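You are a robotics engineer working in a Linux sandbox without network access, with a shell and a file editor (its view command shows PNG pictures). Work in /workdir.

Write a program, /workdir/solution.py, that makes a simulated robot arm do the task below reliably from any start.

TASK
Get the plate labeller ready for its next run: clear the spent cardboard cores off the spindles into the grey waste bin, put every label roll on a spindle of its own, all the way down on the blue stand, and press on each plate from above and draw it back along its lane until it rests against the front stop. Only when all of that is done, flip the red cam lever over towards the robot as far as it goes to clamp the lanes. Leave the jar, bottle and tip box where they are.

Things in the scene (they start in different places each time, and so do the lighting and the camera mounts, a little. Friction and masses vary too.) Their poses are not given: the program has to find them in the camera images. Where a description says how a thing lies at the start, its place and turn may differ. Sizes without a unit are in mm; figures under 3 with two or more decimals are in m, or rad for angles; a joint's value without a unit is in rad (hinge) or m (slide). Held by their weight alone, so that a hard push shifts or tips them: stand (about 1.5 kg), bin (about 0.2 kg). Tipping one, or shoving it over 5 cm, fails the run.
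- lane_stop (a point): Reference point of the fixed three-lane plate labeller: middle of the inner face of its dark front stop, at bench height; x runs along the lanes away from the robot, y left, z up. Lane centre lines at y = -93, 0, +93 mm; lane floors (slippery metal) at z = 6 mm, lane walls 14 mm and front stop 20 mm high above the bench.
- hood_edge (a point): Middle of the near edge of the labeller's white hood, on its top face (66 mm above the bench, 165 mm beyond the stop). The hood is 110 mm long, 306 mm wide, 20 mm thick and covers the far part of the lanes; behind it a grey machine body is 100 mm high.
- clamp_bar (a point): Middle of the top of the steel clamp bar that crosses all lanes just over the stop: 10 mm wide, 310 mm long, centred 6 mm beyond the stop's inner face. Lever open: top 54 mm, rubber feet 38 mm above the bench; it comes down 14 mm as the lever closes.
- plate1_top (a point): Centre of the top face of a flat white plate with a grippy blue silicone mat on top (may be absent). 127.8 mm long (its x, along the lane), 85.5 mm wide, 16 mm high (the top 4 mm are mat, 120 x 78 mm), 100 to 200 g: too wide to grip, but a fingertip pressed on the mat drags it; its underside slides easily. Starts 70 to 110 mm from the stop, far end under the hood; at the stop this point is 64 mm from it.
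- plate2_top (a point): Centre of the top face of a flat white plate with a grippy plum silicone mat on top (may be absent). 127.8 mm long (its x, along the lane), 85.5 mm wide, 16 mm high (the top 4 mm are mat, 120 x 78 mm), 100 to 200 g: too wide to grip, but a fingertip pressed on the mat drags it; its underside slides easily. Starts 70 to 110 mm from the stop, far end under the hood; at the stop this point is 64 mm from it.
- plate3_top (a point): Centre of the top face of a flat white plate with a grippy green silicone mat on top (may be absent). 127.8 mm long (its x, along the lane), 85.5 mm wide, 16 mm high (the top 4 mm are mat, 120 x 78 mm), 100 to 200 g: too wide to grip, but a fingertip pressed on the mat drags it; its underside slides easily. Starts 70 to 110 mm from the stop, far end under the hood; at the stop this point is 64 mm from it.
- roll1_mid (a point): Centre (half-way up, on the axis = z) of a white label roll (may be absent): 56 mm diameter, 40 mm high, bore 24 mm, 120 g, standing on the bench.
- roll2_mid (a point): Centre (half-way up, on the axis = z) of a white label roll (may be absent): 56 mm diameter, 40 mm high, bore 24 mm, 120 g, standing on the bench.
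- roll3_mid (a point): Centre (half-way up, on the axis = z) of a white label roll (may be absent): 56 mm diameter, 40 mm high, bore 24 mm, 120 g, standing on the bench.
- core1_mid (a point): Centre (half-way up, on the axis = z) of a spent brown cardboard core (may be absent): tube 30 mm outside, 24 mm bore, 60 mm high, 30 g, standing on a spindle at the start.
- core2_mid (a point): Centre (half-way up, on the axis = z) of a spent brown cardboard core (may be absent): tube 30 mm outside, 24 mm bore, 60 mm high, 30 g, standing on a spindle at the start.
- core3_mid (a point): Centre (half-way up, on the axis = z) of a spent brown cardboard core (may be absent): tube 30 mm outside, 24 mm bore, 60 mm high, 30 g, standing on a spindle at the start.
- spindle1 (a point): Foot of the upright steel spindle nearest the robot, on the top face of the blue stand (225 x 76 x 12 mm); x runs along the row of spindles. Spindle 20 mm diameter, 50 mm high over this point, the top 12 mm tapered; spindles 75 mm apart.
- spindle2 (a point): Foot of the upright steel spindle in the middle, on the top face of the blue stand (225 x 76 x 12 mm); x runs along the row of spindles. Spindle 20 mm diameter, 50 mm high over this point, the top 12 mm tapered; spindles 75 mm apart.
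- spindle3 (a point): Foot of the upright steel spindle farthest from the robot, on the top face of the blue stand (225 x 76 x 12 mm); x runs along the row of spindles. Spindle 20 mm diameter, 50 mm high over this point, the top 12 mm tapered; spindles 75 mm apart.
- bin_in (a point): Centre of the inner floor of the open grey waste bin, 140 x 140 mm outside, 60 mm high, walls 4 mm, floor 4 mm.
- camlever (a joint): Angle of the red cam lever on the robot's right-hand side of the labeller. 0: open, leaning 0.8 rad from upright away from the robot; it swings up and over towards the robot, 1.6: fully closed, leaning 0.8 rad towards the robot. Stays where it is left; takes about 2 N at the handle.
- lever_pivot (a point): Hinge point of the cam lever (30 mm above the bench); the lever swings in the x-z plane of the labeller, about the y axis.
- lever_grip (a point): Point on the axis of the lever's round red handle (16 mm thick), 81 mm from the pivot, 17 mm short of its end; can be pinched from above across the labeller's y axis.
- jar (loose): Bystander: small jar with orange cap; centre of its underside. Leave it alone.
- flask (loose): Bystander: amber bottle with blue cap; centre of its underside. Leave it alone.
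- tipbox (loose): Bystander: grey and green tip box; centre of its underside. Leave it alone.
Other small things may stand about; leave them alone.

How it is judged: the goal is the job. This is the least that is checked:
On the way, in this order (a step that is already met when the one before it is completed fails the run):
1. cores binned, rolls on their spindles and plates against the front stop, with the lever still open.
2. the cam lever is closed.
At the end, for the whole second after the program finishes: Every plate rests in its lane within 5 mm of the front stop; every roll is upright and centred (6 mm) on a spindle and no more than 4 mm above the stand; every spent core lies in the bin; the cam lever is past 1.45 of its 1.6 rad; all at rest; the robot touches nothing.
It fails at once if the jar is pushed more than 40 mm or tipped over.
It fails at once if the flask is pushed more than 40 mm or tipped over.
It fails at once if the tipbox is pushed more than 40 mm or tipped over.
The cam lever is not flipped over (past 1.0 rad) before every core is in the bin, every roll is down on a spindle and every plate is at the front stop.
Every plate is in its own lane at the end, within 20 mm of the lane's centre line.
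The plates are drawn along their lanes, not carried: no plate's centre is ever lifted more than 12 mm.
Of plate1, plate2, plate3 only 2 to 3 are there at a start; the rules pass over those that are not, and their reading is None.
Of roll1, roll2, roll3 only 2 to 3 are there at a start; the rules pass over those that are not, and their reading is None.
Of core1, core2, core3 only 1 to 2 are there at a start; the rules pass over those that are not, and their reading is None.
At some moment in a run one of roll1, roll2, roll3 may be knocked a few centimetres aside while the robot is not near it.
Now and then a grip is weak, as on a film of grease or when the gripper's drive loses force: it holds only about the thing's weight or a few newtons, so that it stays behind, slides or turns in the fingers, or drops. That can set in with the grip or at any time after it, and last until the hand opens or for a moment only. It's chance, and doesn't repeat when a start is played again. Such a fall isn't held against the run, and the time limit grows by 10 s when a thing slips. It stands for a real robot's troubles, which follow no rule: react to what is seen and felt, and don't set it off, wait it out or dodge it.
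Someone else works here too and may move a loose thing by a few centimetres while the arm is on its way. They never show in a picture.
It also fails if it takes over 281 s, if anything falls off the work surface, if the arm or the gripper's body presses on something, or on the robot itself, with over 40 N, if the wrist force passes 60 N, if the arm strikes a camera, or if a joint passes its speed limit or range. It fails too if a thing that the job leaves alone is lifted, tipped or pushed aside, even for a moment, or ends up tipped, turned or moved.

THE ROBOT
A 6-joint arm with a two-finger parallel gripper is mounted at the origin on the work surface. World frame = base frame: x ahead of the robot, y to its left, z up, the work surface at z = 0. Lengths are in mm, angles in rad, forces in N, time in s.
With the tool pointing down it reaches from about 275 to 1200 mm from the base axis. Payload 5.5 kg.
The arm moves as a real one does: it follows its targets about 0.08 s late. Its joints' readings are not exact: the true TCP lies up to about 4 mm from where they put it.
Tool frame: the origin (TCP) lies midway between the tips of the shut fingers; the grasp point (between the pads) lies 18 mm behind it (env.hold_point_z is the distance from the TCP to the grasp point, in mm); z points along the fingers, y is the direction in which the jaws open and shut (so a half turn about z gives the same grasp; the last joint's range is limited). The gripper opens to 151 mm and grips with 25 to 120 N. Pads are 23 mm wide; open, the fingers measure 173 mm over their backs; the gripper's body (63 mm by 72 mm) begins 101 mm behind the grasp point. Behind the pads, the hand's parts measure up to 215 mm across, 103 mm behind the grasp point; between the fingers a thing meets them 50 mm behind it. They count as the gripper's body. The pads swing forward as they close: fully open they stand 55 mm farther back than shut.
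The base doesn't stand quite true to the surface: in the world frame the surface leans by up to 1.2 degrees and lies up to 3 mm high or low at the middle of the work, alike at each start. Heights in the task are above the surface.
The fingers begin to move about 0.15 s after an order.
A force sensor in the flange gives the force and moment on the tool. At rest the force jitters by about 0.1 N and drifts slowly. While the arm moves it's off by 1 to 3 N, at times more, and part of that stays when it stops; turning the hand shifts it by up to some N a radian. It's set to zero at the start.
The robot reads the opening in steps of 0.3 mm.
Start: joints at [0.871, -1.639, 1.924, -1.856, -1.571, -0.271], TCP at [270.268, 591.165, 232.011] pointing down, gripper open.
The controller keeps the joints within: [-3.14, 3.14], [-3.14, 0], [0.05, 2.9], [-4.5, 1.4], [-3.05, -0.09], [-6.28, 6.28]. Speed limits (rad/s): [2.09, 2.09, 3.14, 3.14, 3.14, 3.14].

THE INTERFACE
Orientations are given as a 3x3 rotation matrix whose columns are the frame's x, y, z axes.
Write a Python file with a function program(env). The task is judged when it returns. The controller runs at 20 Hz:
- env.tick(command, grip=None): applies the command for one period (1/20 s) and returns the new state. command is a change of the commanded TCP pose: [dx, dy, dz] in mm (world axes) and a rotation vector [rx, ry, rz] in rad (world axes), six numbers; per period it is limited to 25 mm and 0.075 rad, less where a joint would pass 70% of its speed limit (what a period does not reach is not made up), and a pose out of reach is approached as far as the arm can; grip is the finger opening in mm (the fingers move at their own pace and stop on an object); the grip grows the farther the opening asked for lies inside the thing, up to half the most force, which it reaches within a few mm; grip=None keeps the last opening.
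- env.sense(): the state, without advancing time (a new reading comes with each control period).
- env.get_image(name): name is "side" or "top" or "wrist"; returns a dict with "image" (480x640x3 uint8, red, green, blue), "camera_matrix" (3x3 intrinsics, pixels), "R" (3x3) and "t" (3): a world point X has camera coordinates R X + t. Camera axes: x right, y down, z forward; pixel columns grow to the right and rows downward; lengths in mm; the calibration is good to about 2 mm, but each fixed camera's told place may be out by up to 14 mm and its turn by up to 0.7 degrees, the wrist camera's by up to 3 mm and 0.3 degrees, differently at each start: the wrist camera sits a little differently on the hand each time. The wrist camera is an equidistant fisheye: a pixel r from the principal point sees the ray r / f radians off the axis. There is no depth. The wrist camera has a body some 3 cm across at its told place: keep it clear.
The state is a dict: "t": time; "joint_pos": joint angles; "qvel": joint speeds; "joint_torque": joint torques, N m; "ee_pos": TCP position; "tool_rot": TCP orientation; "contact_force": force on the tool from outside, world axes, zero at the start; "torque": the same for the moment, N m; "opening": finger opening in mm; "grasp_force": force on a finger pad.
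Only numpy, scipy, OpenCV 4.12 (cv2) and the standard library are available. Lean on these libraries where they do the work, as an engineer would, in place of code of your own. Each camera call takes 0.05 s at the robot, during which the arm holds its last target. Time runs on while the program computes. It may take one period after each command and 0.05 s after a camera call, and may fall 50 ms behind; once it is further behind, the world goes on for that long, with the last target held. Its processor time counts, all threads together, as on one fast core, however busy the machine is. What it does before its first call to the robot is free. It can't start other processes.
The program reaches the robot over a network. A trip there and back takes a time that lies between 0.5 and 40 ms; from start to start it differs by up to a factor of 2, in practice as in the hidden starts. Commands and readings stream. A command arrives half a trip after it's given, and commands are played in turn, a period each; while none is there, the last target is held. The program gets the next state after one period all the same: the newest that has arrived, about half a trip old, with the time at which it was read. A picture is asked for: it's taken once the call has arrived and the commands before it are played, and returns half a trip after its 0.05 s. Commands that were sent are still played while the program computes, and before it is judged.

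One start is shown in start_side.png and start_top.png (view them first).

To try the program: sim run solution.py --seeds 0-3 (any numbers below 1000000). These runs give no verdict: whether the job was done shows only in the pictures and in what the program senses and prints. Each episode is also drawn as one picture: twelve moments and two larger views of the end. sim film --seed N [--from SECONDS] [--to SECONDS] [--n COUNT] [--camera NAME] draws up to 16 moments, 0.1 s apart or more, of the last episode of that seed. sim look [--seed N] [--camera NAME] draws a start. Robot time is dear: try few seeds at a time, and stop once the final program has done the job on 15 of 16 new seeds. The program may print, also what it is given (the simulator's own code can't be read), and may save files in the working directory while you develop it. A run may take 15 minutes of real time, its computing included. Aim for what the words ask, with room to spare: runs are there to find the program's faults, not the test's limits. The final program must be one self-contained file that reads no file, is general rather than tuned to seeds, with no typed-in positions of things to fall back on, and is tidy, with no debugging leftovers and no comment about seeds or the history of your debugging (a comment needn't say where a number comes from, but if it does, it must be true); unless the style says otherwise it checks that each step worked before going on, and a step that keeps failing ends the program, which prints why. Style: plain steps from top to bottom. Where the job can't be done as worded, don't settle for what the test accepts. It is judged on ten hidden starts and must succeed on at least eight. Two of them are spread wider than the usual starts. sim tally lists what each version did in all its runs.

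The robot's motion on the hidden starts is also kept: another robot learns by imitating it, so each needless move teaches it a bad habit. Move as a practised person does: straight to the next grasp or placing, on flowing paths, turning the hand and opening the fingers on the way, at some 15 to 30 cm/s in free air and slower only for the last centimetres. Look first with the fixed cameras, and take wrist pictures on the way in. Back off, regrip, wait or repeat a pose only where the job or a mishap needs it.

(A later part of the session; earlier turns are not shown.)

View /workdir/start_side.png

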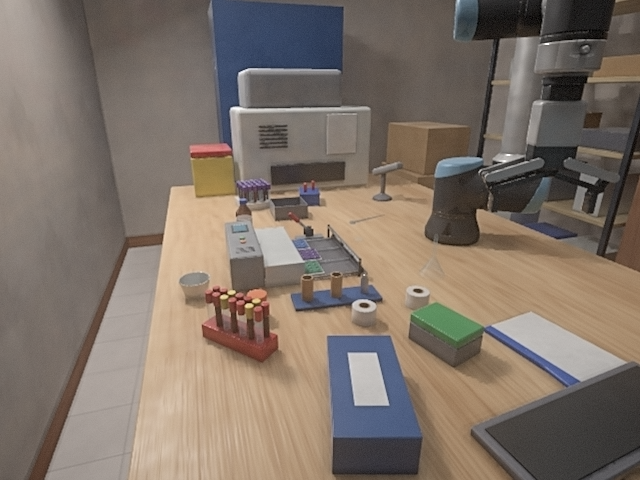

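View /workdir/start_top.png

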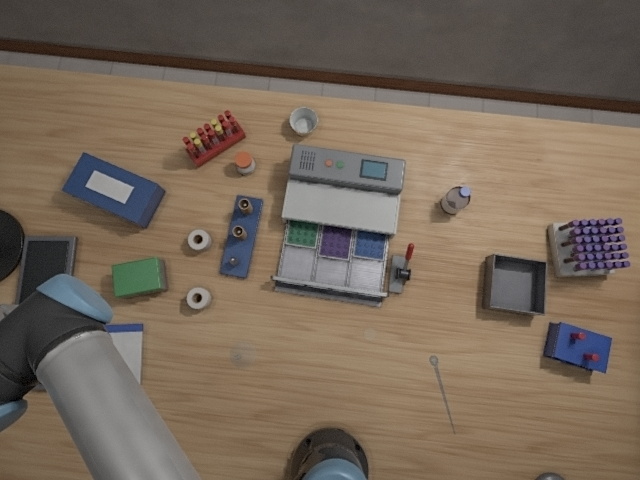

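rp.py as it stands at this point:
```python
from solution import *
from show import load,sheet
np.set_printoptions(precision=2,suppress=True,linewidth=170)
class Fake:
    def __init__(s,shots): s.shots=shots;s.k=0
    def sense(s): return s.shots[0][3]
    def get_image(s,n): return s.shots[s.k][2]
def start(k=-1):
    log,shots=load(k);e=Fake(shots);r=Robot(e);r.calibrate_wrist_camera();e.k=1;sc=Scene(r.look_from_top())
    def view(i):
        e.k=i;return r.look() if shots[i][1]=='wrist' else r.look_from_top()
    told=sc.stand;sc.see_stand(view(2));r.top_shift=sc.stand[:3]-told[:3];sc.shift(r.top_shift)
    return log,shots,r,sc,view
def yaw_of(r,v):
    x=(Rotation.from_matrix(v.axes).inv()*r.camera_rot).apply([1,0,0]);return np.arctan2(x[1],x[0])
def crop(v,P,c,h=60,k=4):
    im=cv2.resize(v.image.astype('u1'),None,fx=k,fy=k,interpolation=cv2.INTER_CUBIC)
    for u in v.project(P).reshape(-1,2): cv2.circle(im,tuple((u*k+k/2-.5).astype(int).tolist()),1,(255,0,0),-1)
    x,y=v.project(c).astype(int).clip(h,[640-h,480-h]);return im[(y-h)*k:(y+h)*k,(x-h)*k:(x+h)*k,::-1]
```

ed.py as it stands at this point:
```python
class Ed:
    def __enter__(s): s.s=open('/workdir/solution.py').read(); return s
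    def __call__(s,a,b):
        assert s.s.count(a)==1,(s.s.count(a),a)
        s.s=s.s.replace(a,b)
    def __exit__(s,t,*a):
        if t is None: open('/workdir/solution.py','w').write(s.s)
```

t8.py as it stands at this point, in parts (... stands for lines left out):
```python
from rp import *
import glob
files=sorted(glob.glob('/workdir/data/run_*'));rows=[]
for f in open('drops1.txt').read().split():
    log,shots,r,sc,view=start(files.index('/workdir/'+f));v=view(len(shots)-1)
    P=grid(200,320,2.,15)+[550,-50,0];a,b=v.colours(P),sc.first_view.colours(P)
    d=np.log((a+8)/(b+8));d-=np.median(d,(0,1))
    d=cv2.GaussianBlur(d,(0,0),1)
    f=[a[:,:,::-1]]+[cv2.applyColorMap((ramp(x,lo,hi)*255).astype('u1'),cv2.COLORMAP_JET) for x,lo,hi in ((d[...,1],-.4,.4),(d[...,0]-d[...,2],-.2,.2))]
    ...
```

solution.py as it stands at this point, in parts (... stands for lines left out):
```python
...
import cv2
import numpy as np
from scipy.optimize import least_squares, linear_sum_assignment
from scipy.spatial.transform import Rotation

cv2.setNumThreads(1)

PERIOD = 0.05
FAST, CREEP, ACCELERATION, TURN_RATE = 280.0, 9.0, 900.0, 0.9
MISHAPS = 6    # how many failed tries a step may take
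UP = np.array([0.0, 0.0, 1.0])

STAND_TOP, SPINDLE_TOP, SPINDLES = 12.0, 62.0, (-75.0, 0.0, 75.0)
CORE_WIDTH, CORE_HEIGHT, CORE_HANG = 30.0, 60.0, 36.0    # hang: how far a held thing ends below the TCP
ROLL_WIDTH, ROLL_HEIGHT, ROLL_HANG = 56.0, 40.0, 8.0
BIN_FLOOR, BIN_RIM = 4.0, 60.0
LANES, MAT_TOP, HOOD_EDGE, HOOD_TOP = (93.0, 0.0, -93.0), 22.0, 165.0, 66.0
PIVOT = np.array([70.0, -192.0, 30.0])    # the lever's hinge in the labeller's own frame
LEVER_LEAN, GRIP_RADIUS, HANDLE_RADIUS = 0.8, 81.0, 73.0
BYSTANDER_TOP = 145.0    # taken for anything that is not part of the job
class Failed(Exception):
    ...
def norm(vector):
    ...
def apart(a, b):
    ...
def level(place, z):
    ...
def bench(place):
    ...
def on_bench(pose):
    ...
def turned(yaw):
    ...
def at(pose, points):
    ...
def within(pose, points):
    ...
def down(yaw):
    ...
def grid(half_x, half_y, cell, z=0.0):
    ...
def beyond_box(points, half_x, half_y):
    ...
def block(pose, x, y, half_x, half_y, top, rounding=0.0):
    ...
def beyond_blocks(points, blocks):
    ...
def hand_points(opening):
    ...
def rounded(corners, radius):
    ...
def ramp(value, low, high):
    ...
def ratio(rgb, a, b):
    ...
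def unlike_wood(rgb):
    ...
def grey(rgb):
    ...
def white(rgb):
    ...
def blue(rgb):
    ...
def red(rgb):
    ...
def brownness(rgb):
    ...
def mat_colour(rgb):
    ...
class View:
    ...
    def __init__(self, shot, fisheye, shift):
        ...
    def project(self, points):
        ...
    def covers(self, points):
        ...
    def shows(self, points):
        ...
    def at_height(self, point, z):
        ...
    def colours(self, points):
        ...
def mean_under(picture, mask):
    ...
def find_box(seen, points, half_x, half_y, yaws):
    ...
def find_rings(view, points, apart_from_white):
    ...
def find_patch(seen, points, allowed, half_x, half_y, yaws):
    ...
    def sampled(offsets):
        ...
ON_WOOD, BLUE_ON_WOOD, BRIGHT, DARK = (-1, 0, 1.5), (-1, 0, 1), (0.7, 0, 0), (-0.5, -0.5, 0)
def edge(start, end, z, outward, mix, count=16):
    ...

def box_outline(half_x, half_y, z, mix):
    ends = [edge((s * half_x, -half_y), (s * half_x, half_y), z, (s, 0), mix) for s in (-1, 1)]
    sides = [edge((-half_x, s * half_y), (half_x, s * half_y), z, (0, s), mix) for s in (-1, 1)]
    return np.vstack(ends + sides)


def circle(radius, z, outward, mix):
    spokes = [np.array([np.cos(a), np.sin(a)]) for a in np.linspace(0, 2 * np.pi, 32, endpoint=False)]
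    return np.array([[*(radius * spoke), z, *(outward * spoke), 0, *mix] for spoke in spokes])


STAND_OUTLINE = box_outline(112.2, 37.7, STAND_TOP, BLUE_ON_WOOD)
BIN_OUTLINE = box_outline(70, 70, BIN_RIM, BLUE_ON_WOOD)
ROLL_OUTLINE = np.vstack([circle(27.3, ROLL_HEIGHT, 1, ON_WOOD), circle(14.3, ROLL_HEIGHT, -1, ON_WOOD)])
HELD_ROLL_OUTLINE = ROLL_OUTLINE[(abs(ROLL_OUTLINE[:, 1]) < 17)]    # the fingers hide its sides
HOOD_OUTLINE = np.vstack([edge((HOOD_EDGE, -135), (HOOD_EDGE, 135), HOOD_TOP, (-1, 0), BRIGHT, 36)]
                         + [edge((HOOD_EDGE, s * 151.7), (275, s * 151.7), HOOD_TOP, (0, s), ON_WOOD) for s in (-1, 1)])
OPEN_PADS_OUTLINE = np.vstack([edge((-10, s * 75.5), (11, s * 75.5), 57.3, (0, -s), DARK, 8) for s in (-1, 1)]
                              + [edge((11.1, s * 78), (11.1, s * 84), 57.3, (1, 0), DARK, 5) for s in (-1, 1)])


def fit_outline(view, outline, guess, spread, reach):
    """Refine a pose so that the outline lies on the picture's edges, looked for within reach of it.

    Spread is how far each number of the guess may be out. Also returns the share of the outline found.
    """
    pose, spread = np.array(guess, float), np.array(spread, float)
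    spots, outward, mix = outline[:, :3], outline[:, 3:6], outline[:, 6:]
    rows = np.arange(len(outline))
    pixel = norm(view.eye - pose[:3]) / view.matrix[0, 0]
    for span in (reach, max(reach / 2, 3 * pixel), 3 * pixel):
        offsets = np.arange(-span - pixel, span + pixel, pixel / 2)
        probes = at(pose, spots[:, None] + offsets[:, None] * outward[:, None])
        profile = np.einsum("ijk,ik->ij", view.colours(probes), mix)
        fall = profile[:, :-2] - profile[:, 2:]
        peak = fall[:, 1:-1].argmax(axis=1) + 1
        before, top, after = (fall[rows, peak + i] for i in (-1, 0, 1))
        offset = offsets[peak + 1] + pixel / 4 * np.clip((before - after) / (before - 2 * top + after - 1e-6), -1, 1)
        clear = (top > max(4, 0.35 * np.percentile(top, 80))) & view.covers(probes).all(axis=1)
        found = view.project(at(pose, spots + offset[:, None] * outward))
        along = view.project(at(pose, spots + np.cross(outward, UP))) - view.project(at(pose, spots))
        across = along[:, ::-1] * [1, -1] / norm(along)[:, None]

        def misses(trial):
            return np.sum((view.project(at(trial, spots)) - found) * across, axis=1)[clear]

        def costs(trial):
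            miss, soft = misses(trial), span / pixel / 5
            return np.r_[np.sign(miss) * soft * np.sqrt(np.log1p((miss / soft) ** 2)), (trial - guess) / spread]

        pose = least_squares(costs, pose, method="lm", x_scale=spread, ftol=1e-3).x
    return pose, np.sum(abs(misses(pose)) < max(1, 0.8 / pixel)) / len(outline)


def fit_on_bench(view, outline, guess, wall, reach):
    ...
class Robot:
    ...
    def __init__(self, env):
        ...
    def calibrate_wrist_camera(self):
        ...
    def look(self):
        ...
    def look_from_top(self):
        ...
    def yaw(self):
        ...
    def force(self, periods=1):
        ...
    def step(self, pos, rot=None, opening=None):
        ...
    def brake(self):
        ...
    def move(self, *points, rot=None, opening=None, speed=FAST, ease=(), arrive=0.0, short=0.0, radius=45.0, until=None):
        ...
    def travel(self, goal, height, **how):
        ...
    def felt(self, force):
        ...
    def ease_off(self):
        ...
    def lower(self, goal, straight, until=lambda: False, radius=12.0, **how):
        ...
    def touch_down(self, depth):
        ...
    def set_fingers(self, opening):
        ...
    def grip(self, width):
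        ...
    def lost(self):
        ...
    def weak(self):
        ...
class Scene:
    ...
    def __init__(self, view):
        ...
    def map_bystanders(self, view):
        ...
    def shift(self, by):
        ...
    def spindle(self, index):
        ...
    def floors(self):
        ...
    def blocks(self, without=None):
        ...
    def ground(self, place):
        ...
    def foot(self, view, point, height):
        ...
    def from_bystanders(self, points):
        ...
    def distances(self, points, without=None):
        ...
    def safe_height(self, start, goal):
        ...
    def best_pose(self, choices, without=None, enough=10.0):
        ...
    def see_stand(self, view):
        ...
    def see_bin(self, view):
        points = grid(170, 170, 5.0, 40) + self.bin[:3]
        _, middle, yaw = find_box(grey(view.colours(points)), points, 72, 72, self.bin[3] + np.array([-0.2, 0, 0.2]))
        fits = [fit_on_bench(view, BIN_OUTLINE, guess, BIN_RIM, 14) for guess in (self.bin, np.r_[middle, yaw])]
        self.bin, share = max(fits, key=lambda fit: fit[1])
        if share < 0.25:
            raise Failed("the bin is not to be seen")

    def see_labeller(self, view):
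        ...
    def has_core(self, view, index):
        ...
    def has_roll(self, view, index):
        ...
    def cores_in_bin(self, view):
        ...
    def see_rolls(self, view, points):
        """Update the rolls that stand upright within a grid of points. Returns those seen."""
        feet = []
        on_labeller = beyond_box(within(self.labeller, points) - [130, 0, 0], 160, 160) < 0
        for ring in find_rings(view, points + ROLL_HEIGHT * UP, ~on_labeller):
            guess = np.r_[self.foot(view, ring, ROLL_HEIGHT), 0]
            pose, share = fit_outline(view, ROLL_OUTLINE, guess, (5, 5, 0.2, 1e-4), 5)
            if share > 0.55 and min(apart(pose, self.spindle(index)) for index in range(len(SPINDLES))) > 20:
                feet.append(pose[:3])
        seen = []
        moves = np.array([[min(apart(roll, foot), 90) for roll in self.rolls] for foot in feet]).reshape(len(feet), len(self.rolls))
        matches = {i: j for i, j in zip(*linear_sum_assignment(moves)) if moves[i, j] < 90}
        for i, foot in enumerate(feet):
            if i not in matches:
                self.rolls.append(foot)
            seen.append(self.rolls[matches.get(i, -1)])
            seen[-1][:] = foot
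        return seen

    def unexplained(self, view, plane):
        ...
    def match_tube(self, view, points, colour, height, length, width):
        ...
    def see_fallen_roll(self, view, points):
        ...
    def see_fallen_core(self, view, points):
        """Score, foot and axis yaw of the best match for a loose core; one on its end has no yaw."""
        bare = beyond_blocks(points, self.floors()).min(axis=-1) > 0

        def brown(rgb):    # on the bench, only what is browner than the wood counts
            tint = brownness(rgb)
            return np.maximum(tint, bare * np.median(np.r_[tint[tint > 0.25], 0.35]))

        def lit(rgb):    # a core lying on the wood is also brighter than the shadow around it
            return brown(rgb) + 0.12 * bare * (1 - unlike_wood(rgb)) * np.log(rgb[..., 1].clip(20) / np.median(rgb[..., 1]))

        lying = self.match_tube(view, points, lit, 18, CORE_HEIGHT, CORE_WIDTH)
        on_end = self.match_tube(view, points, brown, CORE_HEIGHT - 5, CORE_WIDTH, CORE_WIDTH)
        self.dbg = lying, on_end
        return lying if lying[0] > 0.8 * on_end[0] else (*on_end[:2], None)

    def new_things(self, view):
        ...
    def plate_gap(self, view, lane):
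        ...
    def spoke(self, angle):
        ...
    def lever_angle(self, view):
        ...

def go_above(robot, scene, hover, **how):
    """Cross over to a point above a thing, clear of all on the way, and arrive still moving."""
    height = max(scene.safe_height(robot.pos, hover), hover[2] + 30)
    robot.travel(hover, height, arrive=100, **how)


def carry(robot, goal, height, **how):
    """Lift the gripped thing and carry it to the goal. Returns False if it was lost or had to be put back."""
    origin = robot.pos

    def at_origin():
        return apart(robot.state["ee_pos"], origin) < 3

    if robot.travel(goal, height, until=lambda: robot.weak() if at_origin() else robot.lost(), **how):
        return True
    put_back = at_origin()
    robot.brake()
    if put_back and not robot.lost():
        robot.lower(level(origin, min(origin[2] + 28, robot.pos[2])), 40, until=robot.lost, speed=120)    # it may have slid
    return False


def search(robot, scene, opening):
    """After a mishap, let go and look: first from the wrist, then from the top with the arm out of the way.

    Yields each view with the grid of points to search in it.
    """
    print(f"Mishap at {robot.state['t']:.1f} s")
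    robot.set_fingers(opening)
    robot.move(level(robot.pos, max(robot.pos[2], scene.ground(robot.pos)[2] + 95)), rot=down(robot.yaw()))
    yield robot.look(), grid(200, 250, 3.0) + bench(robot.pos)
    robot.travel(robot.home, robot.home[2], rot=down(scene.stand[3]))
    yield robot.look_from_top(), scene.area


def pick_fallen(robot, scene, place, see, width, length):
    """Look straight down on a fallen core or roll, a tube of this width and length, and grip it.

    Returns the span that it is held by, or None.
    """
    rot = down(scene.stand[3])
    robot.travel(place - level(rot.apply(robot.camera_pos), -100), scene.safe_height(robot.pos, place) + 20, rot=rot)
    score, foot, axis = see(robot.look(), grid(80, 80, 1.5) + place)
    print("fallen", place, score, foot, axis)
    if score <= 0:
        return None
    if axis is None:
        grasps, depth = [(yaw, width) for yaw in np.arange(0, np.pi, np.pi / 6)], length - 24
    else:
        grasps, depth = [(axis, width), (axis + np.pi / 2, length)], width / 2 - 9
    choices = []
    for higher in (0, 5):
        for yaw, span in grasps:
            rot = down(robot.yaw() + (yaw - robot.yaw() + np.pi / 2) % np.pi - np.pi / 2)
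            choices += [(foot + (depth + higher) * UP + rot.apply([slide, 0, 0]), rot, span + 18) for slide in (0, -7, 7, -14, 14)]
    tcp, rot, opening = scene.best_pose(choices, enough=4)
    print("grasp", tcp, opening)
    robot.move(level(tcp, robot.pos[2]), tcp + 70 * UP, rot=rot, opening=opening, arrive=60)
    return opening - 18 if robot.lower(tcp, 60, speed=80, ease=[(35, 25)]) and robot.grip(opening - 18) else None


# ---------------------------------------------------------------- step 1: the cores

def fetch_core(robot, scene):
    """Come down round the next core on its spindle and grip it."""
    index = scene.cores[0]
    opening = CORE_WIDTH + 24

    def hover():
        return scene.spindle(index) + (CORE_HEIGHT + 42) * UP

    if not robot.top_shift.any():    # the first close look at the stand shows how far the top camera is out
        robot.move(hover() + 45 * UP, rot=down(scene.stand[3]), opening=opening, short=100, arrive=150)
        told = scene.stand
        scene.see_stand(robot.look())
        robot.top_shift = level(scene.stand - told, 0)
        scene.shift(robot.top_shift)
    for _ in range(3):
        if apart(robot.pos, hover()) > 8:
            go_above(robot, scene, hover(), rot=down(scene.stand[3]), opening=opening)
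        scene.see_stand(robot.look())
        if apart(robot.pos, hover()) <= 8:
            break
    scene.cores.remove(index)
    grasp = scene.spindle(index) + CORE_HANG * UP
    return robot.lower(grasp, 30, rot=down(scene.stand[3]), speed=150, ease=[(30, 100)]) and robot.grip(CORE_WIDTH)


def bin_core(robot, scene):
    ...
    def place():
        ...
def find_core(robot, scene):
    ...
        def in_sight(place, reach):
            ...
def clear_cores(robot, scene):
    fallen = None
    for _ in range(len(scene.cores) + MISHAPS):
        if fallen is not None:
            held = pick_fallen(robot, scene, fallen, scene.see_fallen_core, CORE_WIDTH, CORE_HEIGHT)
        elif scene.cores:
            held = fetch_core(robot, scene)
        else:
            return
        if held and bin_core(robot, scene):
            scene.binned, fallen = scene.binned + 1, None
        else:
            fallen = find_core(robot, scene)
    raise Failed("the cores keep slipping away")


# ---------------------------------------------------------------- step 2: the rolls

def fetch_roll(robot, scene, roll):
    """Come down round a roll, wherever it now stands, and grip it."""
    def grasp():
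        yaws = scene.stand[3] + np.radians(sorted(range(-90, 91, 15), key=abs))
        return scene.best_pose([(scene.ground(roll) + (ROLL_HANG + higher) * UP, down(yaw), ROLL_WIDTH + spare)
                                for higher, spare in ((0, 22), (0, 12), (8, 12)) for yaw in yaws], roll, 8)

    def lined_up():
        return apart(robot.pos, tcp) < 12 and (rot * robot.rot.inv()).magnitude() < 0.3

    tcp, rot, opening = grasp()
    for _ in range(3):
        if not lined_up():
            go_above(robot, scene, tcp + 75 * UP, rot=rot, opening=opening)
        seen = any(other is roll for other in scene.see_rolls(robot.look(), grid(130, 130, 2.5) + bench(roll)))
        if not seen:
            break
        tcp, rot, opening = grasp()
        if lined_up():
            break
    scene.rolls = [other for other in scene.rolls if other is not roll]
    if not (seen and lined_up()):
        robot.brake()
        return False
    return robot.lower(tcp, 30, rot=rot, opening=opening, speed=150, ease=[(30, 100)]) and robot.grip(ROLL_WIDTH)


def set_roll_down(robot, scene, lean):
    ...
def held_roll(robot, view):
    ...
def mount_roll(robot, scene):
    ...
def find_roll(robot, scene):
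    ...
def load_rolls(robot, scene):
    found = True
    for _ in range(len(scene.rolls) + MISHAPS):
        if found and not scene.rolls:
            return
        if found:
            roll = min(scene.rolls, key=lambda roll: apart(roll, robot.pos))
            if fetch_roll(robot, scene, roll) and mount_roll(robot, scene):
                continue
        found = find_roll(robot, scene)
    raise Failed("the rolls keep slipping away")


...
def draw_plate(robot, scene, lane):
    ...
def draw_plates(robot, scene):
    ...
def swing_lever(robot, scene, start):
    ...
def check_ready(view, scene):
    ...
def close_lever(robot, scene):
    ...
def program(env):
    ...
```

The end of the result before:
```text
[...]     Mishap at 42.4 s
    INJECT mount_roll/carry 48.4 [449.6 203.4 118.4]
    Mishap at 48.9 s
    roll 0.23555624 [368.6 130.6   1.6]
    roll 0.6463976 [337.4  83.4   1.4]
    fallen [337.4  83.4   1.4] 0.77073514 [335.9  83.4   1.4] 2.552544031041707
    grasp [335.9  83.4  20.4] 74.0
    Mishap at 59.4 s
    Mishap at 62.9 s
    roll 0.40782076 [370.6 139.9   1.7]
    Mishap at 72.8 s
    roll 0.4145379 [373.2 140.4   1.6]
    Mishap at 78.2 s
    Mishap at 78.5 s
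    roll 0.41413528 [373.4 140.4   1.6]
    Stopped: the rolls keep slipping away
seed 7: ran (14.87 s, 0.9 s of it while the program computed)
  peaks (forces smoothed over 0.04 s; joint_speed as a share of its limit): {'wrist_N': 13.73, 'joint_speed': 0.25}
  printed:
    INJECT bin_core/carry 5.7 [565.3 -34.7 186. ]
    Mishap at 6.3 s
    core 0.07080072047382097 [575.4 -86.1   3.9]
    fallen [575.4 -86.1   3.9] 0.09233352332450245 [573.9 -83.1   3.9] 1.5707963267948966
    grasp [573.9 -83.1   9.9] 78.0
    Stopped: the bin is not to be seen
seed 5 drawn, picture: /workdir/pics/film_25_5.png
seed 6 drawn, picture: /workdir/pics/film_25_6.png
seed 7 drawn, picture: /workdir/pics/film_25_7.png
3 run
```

```bash
cd /workdir; python3 - <<'E'
from rp import *
a=[]
for k in (-3,-2,-1):
    l,s=load(k);T=l[-1][3]['t'];print(k,T)
    if T<20: a+=s[-3:]
    elif T<85: a+=[x for x in s if x[3]['t']>48][:13]
sheet(a,cols=4)
E
```

View /workdir/m1.png

```text
-3 13.55
-2 81.3833
-1 89.0083
```

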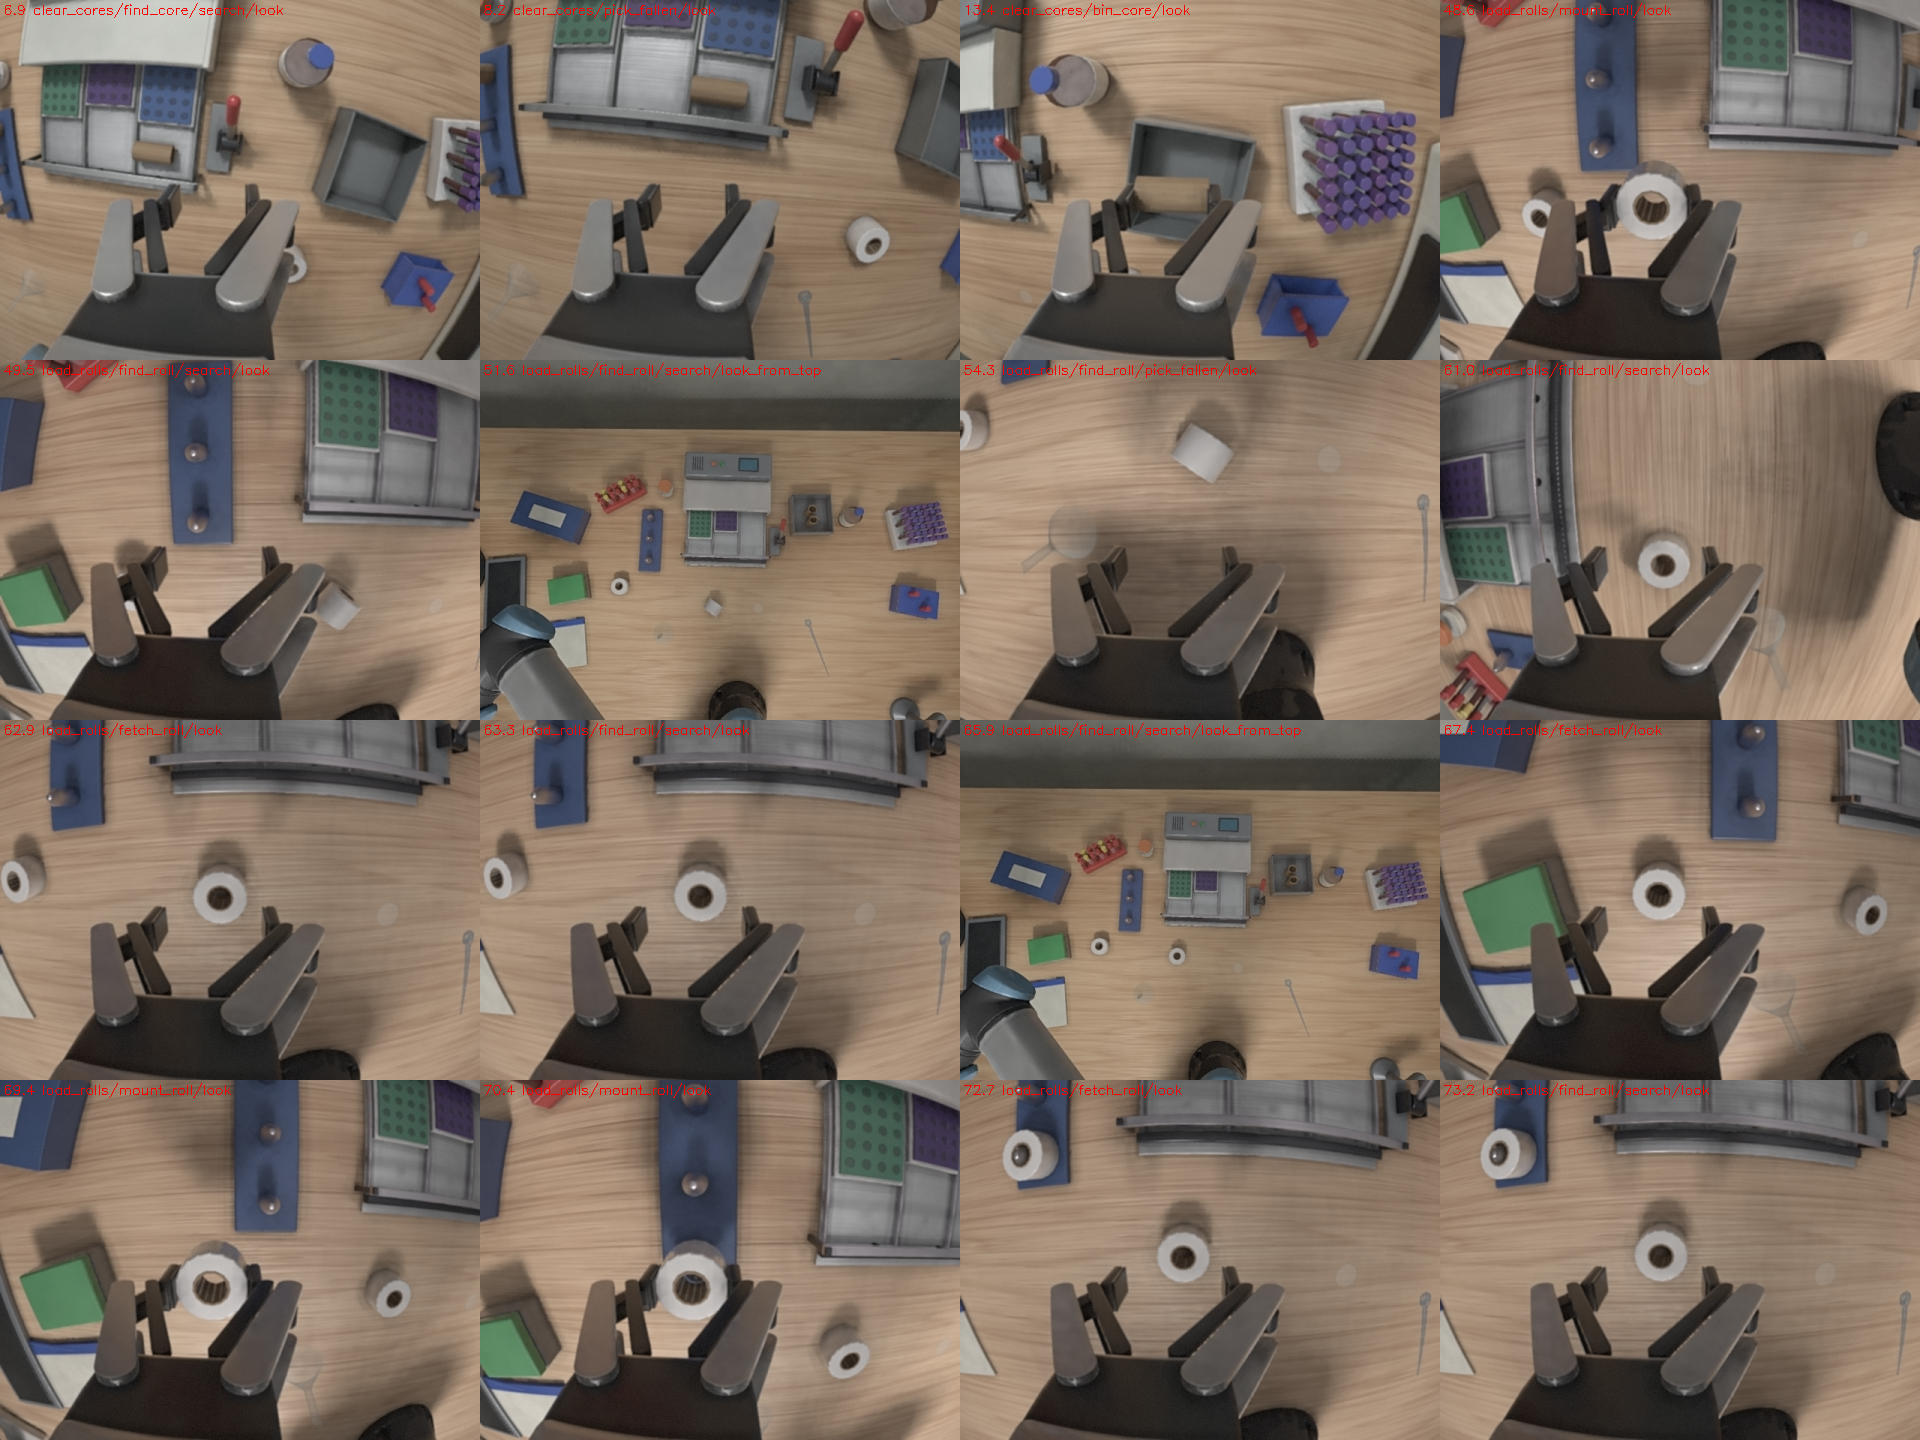

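```bash
cd /workdir; cat > t9.py <<'E'
from rp import *
import solution as S,glob
n=len(glob.glob('data/run_*'));fo=S.fit_on_bench;L=[]
def f2(*a):
    r=fo(*a);L.append(round(float(r[1]),2));return r
S.fit_on_bench=f2
T=[];F=[]
for k in range(n):
    if len(load(k)[1])<6: continue
    try: log,shots,r,sc,view=start(k)
    except Exception as e: continue
    o=[]
    for i,s in enumerate(shots):
        v=view(i);L.clear()
        try:
            if s[0].endswith('bin_core/look'): sc.see_bin(v);o.append(('bin',*L))
            if s[0].endswith('mount_roll/look') and v.tcp[2]>90 or 'fetch_core' in s[0]: sc.see_stand(v);o.append(('st',max(L)))
        except Failed as e: o.append((str(e),*L))
        if 'fetch_roll' in s[0] or 'search' in s[0] or 'bin_core/look_from' in s[0]:
            points=(grid(200,250,3.,40)+bench(v.tcp)) if v.fisheye else sc.area+40*UP
            seen=white(v.colours(points));radius=norm(grid(46,46,apart(points[0,0],points[0,1])))
            bore, face, around = radius < 11, (radius > 16) & (radius < 26), (radius > 36) & (radius < 46)
            a,b,c=(mean_under(seen,m) for m in (face,bore,around));score=a-np.maximum(b,.25*c)
            cnt,l=cv2.connectedComponents((score>.55).astype('u1'))
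            for j in range(1,cnt):
                m=l==j;p=points[m].mean(0);g=np.r_[sc.foot(v,p,40),0];q,sh=fit_outline(v,ROLL_OUTLINE,g,(5,5,.2,1e-4),5)
                if min(apart(q,sc.spindle(x)) for x in range(3))<20: continue
                w=np.argmax(score*m);(T if sh>.7 else F).append((round(float(score.flat[w]),2),round(sh,2),round(float(c.flat[w]),2),v.fisheye,k,i,*q[:2].round()))
    print(k,*o)
print(len(T),sorted(T)[:12],sorted(T,key=lambda t:t[1])[:8],sep='\n');print(len(F));print(*sorted(F,key=lambda t:-t[1])[:25],sep='\n')
E
python3 t9.py | sed 's/np.float64//g'
```

```text
1 ('st', 0.73) ('st', 0.94) ('bin', 0.67, 0.67) ('st', 0.58) ('bin', 0.84, 0.84)
3 ('st', 0.42) ('st', 0.91) ('bin', 0.02, 0.67) ('st', 0.58) ('bin', 0.83, 0.83) ('st', 0.78) ('st', 0.7) ('st', 0.64) ('st', 0.66) ('st', 0.66) ('st', 0.69) ('st', 0.64) ('st', 0.69)
4 ('st', 0.45) ('st', 0.91) ('bin', 0.02, 0.67) ('st', 0.58) ('bin', 0.83, 0.83) ('st', 0.78) ('st', 0.7) ('st', 0.56)
5 ('st', 0.7) ('st', 0.83) ('st', 0.78) ('bin', 0.61, 0.61) ('st', 0.78) ('bin', 0.77, 0.77) ('st', 0.72) ('st', 0.62) ('st', 0.55)
6 ('st', 0.81) ('st', 0.78) ('bin', 0.64, 0.64) ('st', 0.72) ('st', 0.67) ('st', 0.52)
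9 ('st', 0.7) ('st', 0.81) ('bin', 0.59, 0.59) ('st', 0.78) ('bin', 0.78, 0.8) ('st', 0.8) ('st', 0.62) ('st', 0.56)
10 ('st', 0.78) ('st', 0.77) ('bin', 0.66, 0.66) ('st', 0.69) ('st', 0.66) ('st', 0.53)
11 ('st', 1.0) ('st', 0.78)
12 ('st', 0.67) ('st', 0.86)
13 ('st', 0.67) ('st', 0.89)
14 ('st', 1.0) ('st', 0.78) ('bin', 0.44, 0.09)
15 ('st', 0.67) ('st', 0.92) ('bin', 0.62, 0.62) ('st', 0.81) ('bin', 0.78, 0.8) ('st', 0.7) ('st', 0.66)
16 ('st', 0.67) ('st', 0.86) ('bin', 0.38, 0.34) ('st', 0.64) ('st', 0.62) ('st', 0.64) ('st', 0.52)
88
[(0.82, (0.78), 0.1, True, 16, 23, (492.0), (505.0)), (0.87, (0.81), 0.0, True, 5, 17, (532.0), (483.0)), (0.89, (0.81), -0.0, True, 9, 15, (532.0), (482.0)), (0.93, (0.89), 0.28, True, 16, 20, (496.0), (409.0)), (0.94, (0.78), 0.0, False, 15, 11, (468.0), (-205.0)), (0.96, (0.8), 0.0, False, 15, 8, (444.0), (-312.0)), (0.96, (0.92), 0.03, True, 16, 19, (430.0), (164.0)), (0.96, (0.97), 0.0, True, 5, 14, (581.0), (328.0)), (0.97, (0.78), 0.0, False, 11, 6, (406.0), (-306.0)), (0.97, (0.78), 0.0, False, 12, 6, (443.0), (-312.0)), (0.97, (0.81), 0.0, False, 15, 5, (444.0), (-312.0)), (0.97, (0.81), 0.02, False, 9, 5, (474.0), (-372.0))]
[(0.99, (0.72), 0.02, True, 15, 22, (374.0), (140.0)), (0.97, (0.78), 0.0, False, 11, 6, (406.0), (-306.0)), (0.97, (0.78), 0.0, False, 12, 6, (443.0), (-312.0)), (0.94, (0.78), 0.0, False, 15, 11, (468.0), (-205.0)), (1.0, (0.78), 0.01, False, 16, 8, (402.0), (-268.0)), (0.98, (0.78), 0.0, False, 16, 17, (496.0), (410.0)), (0.82, (0.78), 0.1, True, 16, 23, (492.0), (505.0)), (0.96, (0.8), 0.0, False, 15, 8, (444.0), (-312.0))]
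125
(0.98, (0.67), 0.0, True, 13, 5, (407.0), (-277.0))
(0.91, (0.67), 0.04, True, 16, 13, (386.0), (-85.0))
(0.9, (0.58), 0.39, False, 9, 8, (474.0), (-372.0))
(0.86, (0.58), 0.2, True, 12, 5, (440.0), (-314.0))
(0.98, (0.58), 0.0, True, 15, 33, (372.0), (139.0))
(1.0, (0.58), 0.02, True, 16, 14, (386.0), (-84.0))
(0.98, (0.56), 0.0, True, 15, 34, (372.0), (139.0))
(0.99, (0.55), 0.0, True, 15, 24, (372.0), (139.0))
(1.0, (0.55), 0.0, True, 15, 29, (372.0), (139.0))
(0.99, (0.53), 0.0, True, 15, 32, (372.0), (139.0))
(0.98, (0.53), 0.0, True, 15, 35, (372.0), (139.0))
(1.0, (0.52), 0.0, True, 15, 23, (372.0), (139.0))
(0.99, (0.52), 0.0, True, 15, 30, (372.0), (139.0))
(0.62, (0.39), 0.67, False, 15, 11, (666.0), (-245.0))
(0.63, (0.33), 0.54, False, 9, 5, (549.0), (-177.0))
(0.67, (0.33), 0.41, False, 9, 5, (616.0), (-339.0))
(0.58, (0.33), 0.47, False, 15, 11, (613.0), (-211.0))
(0.64, (0.3), 0.54, False, 9, 8, (550.0), (-178.0))
(0.57, (0.28), 0.59, False, 11, 6, (564.0), (-95.0))
(0.74, (0.28), 0.98, False, 11, 6, (848.0), (43.0))
(0.61, (0.28), 0.75, True, 15, 4, (523.0), (46.0))
(0.67, (0.28), 0.54, False, 15, 8, (709.0), (-247.0))
(0.77, (0.25), 0.91, False, 9, 5, (828.0), (15.0))
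(0.56, (0.25), 0.58, True, 11, 5, (571.0), (-111.0))
(0.56, (0.25), 0.74, False, 11, 6, (566.0), (-55.0))
```

```bash
cd /workdir; cat > t10.py <<'E'
from rp import *
ims=[]
for k,i in ((15,23),(16,14),(4,7)):
    log,shots,r,sc,view=start(k);v=view(i);g=np.r_[bench(find_rings(v,grid(60,60,2.5,40)+bench(v.tcp),True)[0]),0]
    for sp in (.2,30):
        p,sh=fit_outline(v,ROLL_OUTLINE,g,(5,5,sp,1e-4),5);print(k,p-g,sh)
    p,sh=fit_outline(v,ROLL_OUTLINE,g,(5,5,.2,1e-4),5)
    ims.append(crop(v,at(p,ROLL_OUTLINE[:,:3]),p[:3]+40*UP,53,6))
    P=at(p,np.array([circle(x,40,1,DARK)[:,:3] for x in np.arange(10,31,1.)]));c=v.colours(P);print((c@np.array(ON_WOOD)).mean(1).round())
b=[]
for k in (14,16,15):
    log,shots,r,sc,view=start(k);v=view([i for i,s in enumerate(shots) if s[0].endswith('bin_core/look')][0]);sc.see_bin(v)
    b.append(crop(v,at(sc.bin,BIN_OUTLINE[:,:3]),sc.bin[:3],106,3))
cv2.imwrite('m1.png',np.vstack([np.hstack(ims),np.hstack(b)]))
E
python3 t10.py
```

View /workdir/m1.png

```text
15 [-0.05  0.23 -0.03  0.  ] 0.5
15 [-1.13  0.49 -3.21 -0.  ] 0.6875
[-3.  1. 15. 34. 56. 70. 76. 77. 78. 78. 78. 78. 78. 78. 78. 76. 69. 54. 39. 28. 23.]
16 [ 0.25 -0.23  0.01 -0.  ] 0.578125
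16 [ 0.59 -0.39  1.04 -0.  ] 0.59375
[-2.  3. 15. 31. 49. 63. 70. 72. 73. 74. 74. 74. 74. 75. 74. 73. 68. 56. 39. 26. 20.]
4 [-0.09 -0.46 -0.01 -0.  ] 1.0
4 [-0.17 -0.42 -0.25 -0.  ] 1.0
[ 4.  6. 14. 26. 42. 58. 68. 72. 73. 73. 73. 73. 73. 73. 72. 70. 65. 53. 38. 27. 21.]
```

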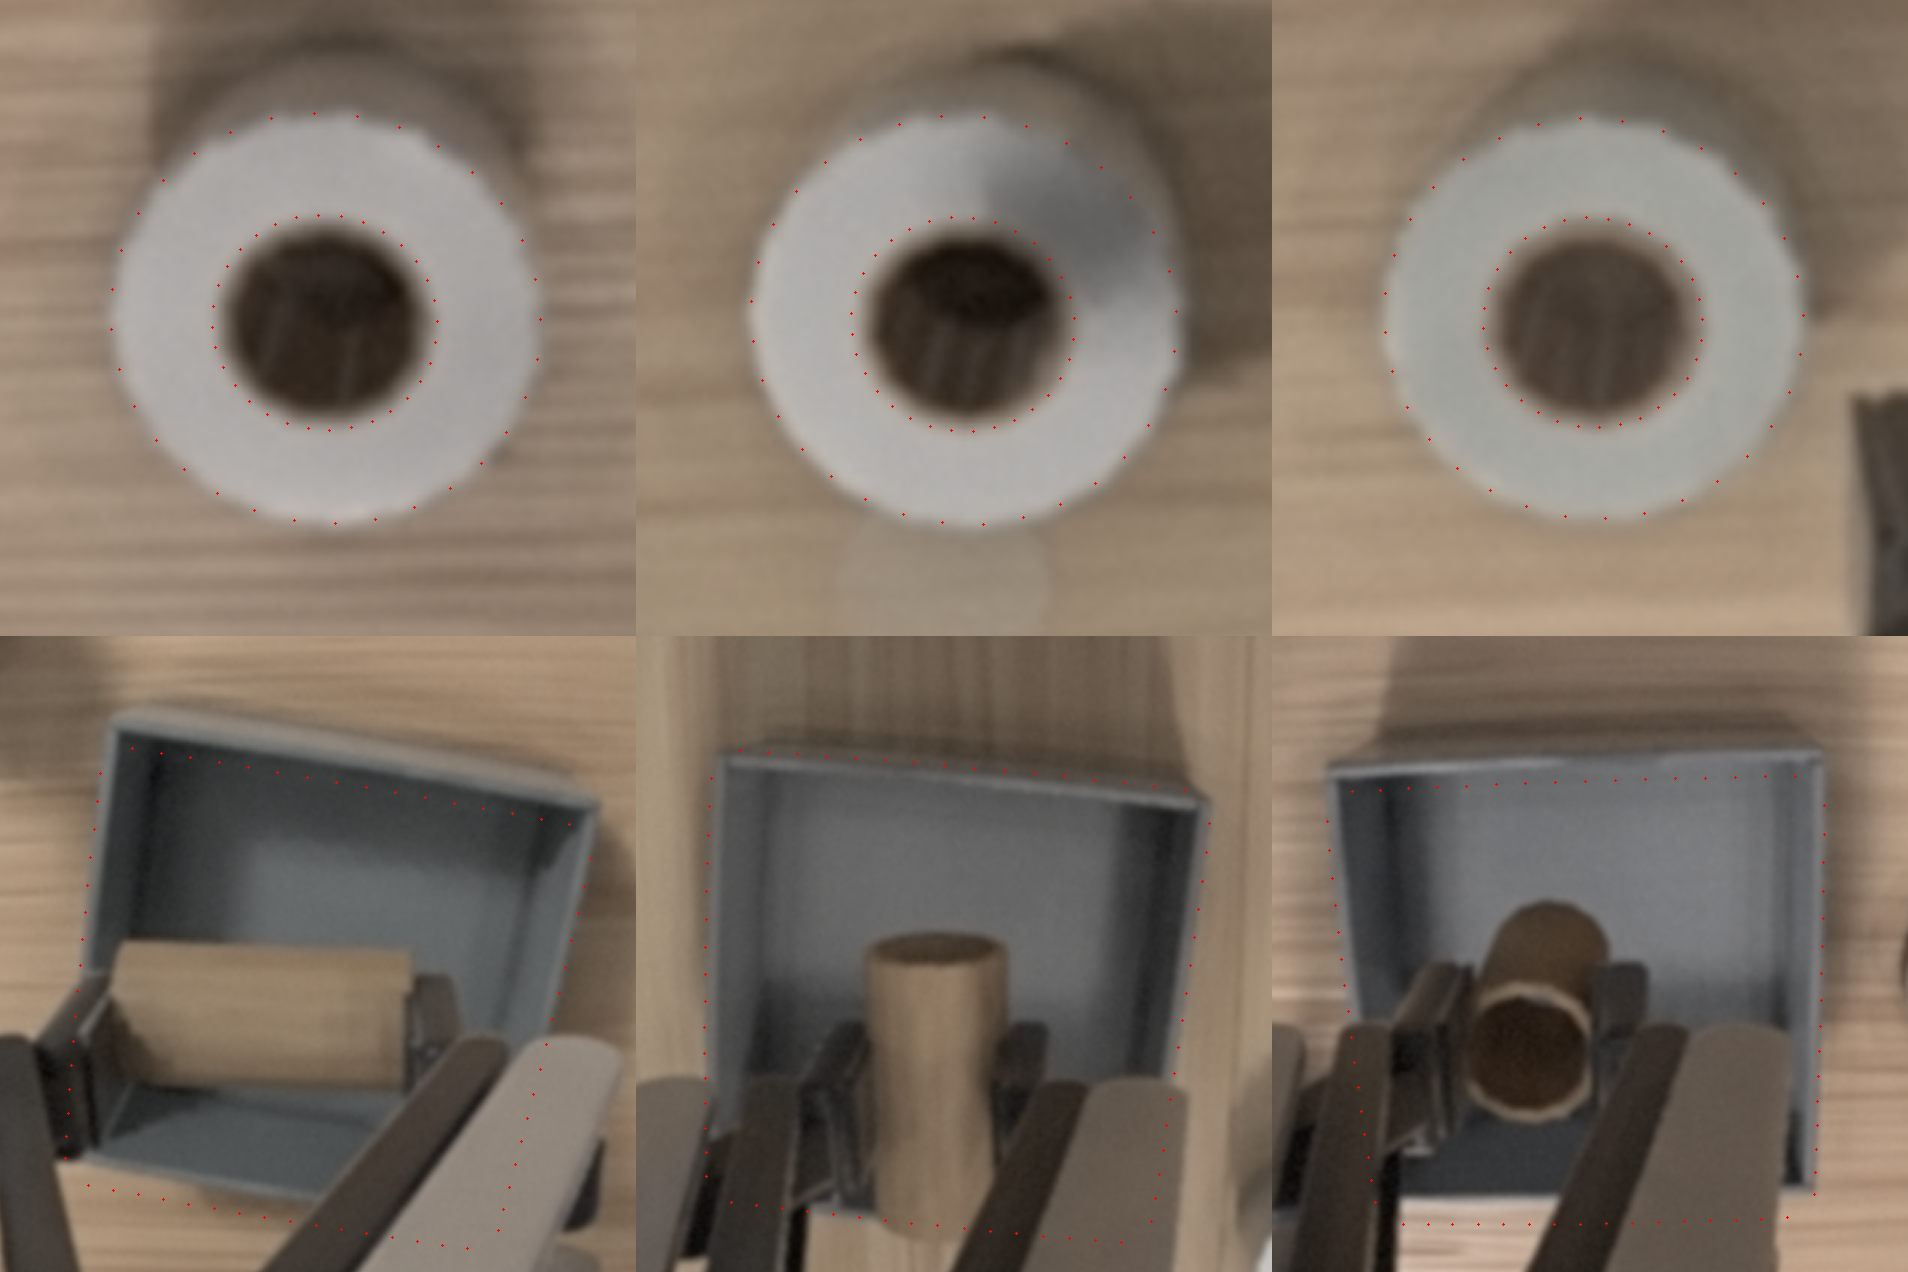

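```bash
cd /workdir; python3 - <<'E'
from ed import Ed
with Ed() as rep:
    def cut(a,b,new=''):
        i=rep.s.index(a);j=rep.s.index(b,i);rep.s=rep.s[:i]+new+rep.s[j:]
    rep('def circle(radius, z, outward, mix):','def circle(radius, z, outward, mix, count=32):')
    rep('np.linspace(0, 2 * np.pi, 32, endpoint=False)','np.linspace(0, 2 * np.pi, count, endpoint=False)')
    rep('circle(27.3, ROLL_HEIGHT, 1, ON_WOOD), circle(14.3, ROLL_HEIGHT, -1, ON_WOOD)','circle(27.3, ROLL_HEIGHT, 1, ON_WOOD, 48), circle(13.8, ROLL_HEIGHT, -1, ON_WOOD, 16)')
    rep('abs(ROLL_OUTLINE[:, 1]) < 17','abs(ROLL_OUTLINE[:, 1]) < 20')
    rep('max(1, 0.8 / pixel)','max(1, 1 / pixel)')
    rep('if share > 0.55 and min(apart','if share > 0.45 and min(apart')
    rep('''        fits = [fit_on_bench(view, BIN_OUTLINE, guess, BIN_RIM, 14) for guess in (self.bin, np.r_[middle, yaw])]
        self.bin, share = max(fits, key=lambda fit: fit[1])
        if share < 0.25:
            raise Failed("the bin is not to be seen")''','''        fits = [fit_on_bench(view, BIN_OUTLINE, guess, wall, 14)    # a wall may mirror the wood and not show
                for guess in (self.bin, np.r_[middle, yaw]) for wall in (0, BIN_RIM)]
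        self.bin, share = max(fits, key=lambda fit: fit[1])
        if share < 0.2:
            raise Failed("the bin is not to be seen")''')
    cut('def carry(','def search(','''def carry(robot, goal, height, **how):
    """Lift the gripped thing and carry it to the goal. Returns False if it was lost or had to be put back.

    When the grip goes weak the hand stops, so as not to fling the thing, and goes on only if it is still there.
    """
    origin = robot.pos
    if robot.travel(goal, height, until=robot.weak, **how):
        return True
    just_lifted = apart(robot.state["ee_pos"], origin) < 3
    robot.brake()
    if robot.lost():
        return False
    if just_lifted:    # it may have slid, so it is let go a little above where it stood
        robot.lower(level(origin, min(origin[2] + 28, robot.pos[2])), 40, until=robot.lost, speed=120)
        return False
    if robot.travel(goal, robot.pos[2] if apart(robot.pos, goal) < 50 else height, until=robot.lost, **how):
        return True
    robot.brake()
    return False


''')
    rep('''    robot.travel(place - level(rot.apply(robot.camera_pos), -100), scene.safe_height(robot.pos, place) + 20, rot=rot)
''','''    hover = place - level(rot.apply(robot.camera_pos), -130)
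    hover[:2] *= max(1, NEAREST / norm(hover[:2]))
    robot.travel(hover, scene.safe_height(robot.pos, hover), rot=rot)
''')
    rep('MISHAPS = 6 ','NEAREST = 320.0    # the hand keeps at least this far from the base axis when it has the choice\nMISHAPS = 8 ')
    rep('''        self.dbg = lying, on_end
''','')
E
cat > t11.py <<'E'
from rp import *
import glob
n=len(glob.glob('data/run_*'))
for k in range(n):
    if len(load(k)[1])<8: continue
    log,shots,r,sc,view=start(k);o=[]
    for i,s in enumerate(shots):
        if s[0].endswith('mount_roll/look') and s[3]['grasp_force']>30:
            v=view(i);g=np.r_[v.tcp-8*UP,yaw_of(r,v)];p,sh=fit_outline(v,HELD_ROLL_OUTLINE,g,(3,3,3,1e-4),6);o.append(f'{(p-g)[:3].round(1)}{sh:.2f}')
    print(k,*o[:6])
E
python3 t11.py; python3 t9.py | sed 's/np.float64//g' | cut -c1-600 | head -26
```

```text
1
3 [0.3 0.3 0.7]0.81 [0.6 0.1 1.7]0.86 [0.7 0.2 1.8]0.86 [1.1 0.4 2.6]0.81 [0.8 0.4 2.2]0.88 [1.4 0.1 3.6]0.83
4 [0.6 0.3 0.9]0.83 [0.6 0.1 1.9]0.93 [0.4 0.2 1.5]0.98
5 [ 1.6 -0.5  3.3]0.60 [ 1.3 -0.1  1.5]0.86 [ 1.8 -0.3  3.3]0.88
6 [0.7 0.  0. ]0.76 [1.4 0.1 2.4]0.71 [ 0.8 -0.1  2.8]0.86
9 [ 1.3 -0.5  2.2]0.60 [ 1.  -0.4  1.3]0.60 [ 0.7 -0.2  0. ]0.86 [ 1.4 -0.5  2.6]0.71 [ 0.1 -0.2 -1.1]0.81 [ 1.1 -0.5  2.4]0.64
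10 [ 0.7 -0.1  0.5]0.88 [ 0.2  0.1 -1.8]0.76 [ 0.   0.  -1.3]0.79 [ 1.  -0.3  2.1]0.76 [-0.  -0.2  0.3]0.83 [ 0.2 -0.1  0.8]0.79
15 [ 0.2 -0.1  0.1]0.98 [ 0.1 -0.1 -0.1]1.00
16 [0.3 0.2 0.2]0.88 [ 0.7 -0.   1.1]0.88 [ 1.  -0.2  1.6]0.83 [0.2 0.  0.6]0.98 [ 0.6 -0.1  1.6]0.76 [ 0.8 -0.2  1.7]0.98
1 ('st', 0.73) ('st', 0.94) ('bin', 0.78, 0.67, 0.78, 0.67) ('st', 0.58) ('bin', 0.84, 0.84, 0.84, 0.84)
3 ('st', 0.42) ('st', 0.91) ('bin', 0.02, 0.02, 0.75, 0.67) ('st', 0.58) ('bin', 0.83, 0.83, 0.83, 0.83) ('st', 0.81) ('st', 0.7) ('st', 0.67) ('st', 0.67) ('st', 0.67) ('st', 0.7) ('st', 0.66) ('st', 0.7)
4 ('st', 0.45) ('st', 0.91) ('bin', 0.02, 0.02, 0.75, 0.67) ('st', 0.58) ('bin', 0.83, 0.83, 0.83, 0.83) ('st', 0.81) ('st', 0.7) ('st', 0.56)
5 ('st', 0.7) ('st', 0.83) ('st', 0.78) ('bin', 0.72, 0.61, 0.73, 0.61) ('st', 0.8) ('bin', 0.77, 0.77, 0.77, 0.77) ('st', 0.73) ('st', 0.62) ('st', 0.55)
6 ('st', 0.81) ('st', 0.78) ('bin', 0.77, 0.64, 0.77, 0.64) ('st', 0.73) ('st', 0.67) ('st', 0.52)
9 ('st', 0.7) ('st', 0.83) ('bin', 0.72, 0.59, 0.72, 0.59) ('st', 0.78) ('bin', 0.8, 0.8, 0.8, 0.8) ('st', 0.8) ('st', 0.62) ('st', 0.56)
10 ('st', 0.78) ('st', 0.77) ('bin', 0.78, 0.66, 0.78, 0.66) ('st', 0.72) ('st', 0.66) ('st', 0.53)
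11 ('st', 1.0) ('st', 0.78)
12 ('st', 0.67) ('st', 0.88)
13 ('st', 0.67) ('st', 0.89)
14 ('st', 1.0) ('st', 0.78) ('bin', 0.64, 0.45, 0.23, 0.09)
15 ('st', 0.67) ('st', 0.92) ('bin', 0.77, 0.62, 0.77, 0.62) ('st', 0.81) ('bin', 0.78, 0.78, 0.78, 0.78) ('st', 0.7) ('st', 0.66)
16 ('st', 0.67) ('st', 0.88) ('bin', 0.53, 0.38, 0.34, 0.34) ('st', 0.66) ('st', 0.66) ('st', 0.64) ('st', 0.52)
99
[(0.82, (0.77), 0.1, True, 16, 23, (492.0), (505.0)), (0.87, (0.95), 0.0, True, 5, 17, (532.0), (482.0)), (0.89, (0.95), -0.0, True, 9, 15, (532.0), (482.0)), (0.91, (0.84), 0.04, True, 16, 13, (386.0), (-85.0)), (0.93, (0.98), 0.28, True, 16, 20, (496.0), (409.0)), (0.94, (0.89), 0.0, False, 15, 11, (468.0), (-206.0)), (0.96, (0.89), 0.0, False, 15, 8, (444.0), (-312.0)), (0.96, (0.95), 0.03, True, 16, 19, (430.0), (164.0)), (0.96, (0.98), 0.0, True, 5, 14, (581.0), (327.0)), (0.97, (0.77), 0.02, False, 10, 5, (365.0), (-302.0)), (0.97, (0.83), 0.02, False, 9, 5, (474.0), (-372.0)), (0.97, (0
[(0.97, (0.77), 0.02, False, 10, 5, (365.0), (-302.0)), (0.82, (0.77), 0.1, True, 16, 23, (492.0), (505.0)), (1.0, (0.8), 0.01, False, 16, 8, (402.0), (-268.0)), (0.97, (0.83), 0.02, False, 9, 5, (474.0), (-372.0)), (0.91, (0.84), 0.04, True, 16, 13, (386.0), (-85.0)), (0.97, (0.88), 0.0, False, 12, 6, (443.0), (-312.0)), (1.0, (0.88), -0.0, True, 16, 20, (430.0), (165.0)), (0.98, (0.89), 0.0, True, 6, 9, (350.0), (317.0))]
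114
(0.86, (0.66), 0.2, True, 12, 5, (440.0), (-314.0))
(0.9, (0.52), 0.39, False, 9, 8, (474.0), (-372.0))
(0.58, (0.28), 0.47, False, 15, 11, (614.0), (-212.0))
(0.59, (0.25), 0.17, False, 15, 11, (478.0), (296.0))
(0.57, (0.23), 0.2, False, 11, 6, (735.0), (-306.0))
(0.59, (0.23), 0.18, False, 15, 8, (478.0), (296.0))
(0.55, (0.23), 0.36, False, 15, 11, (717.0), (-262.0))
(0.77, (0.23), 0.88, False, 16, 5, (838.0), (107.0))
(0.62, (0.22), 0.67, False, 15, 11, (665.0), (-246.0))
```

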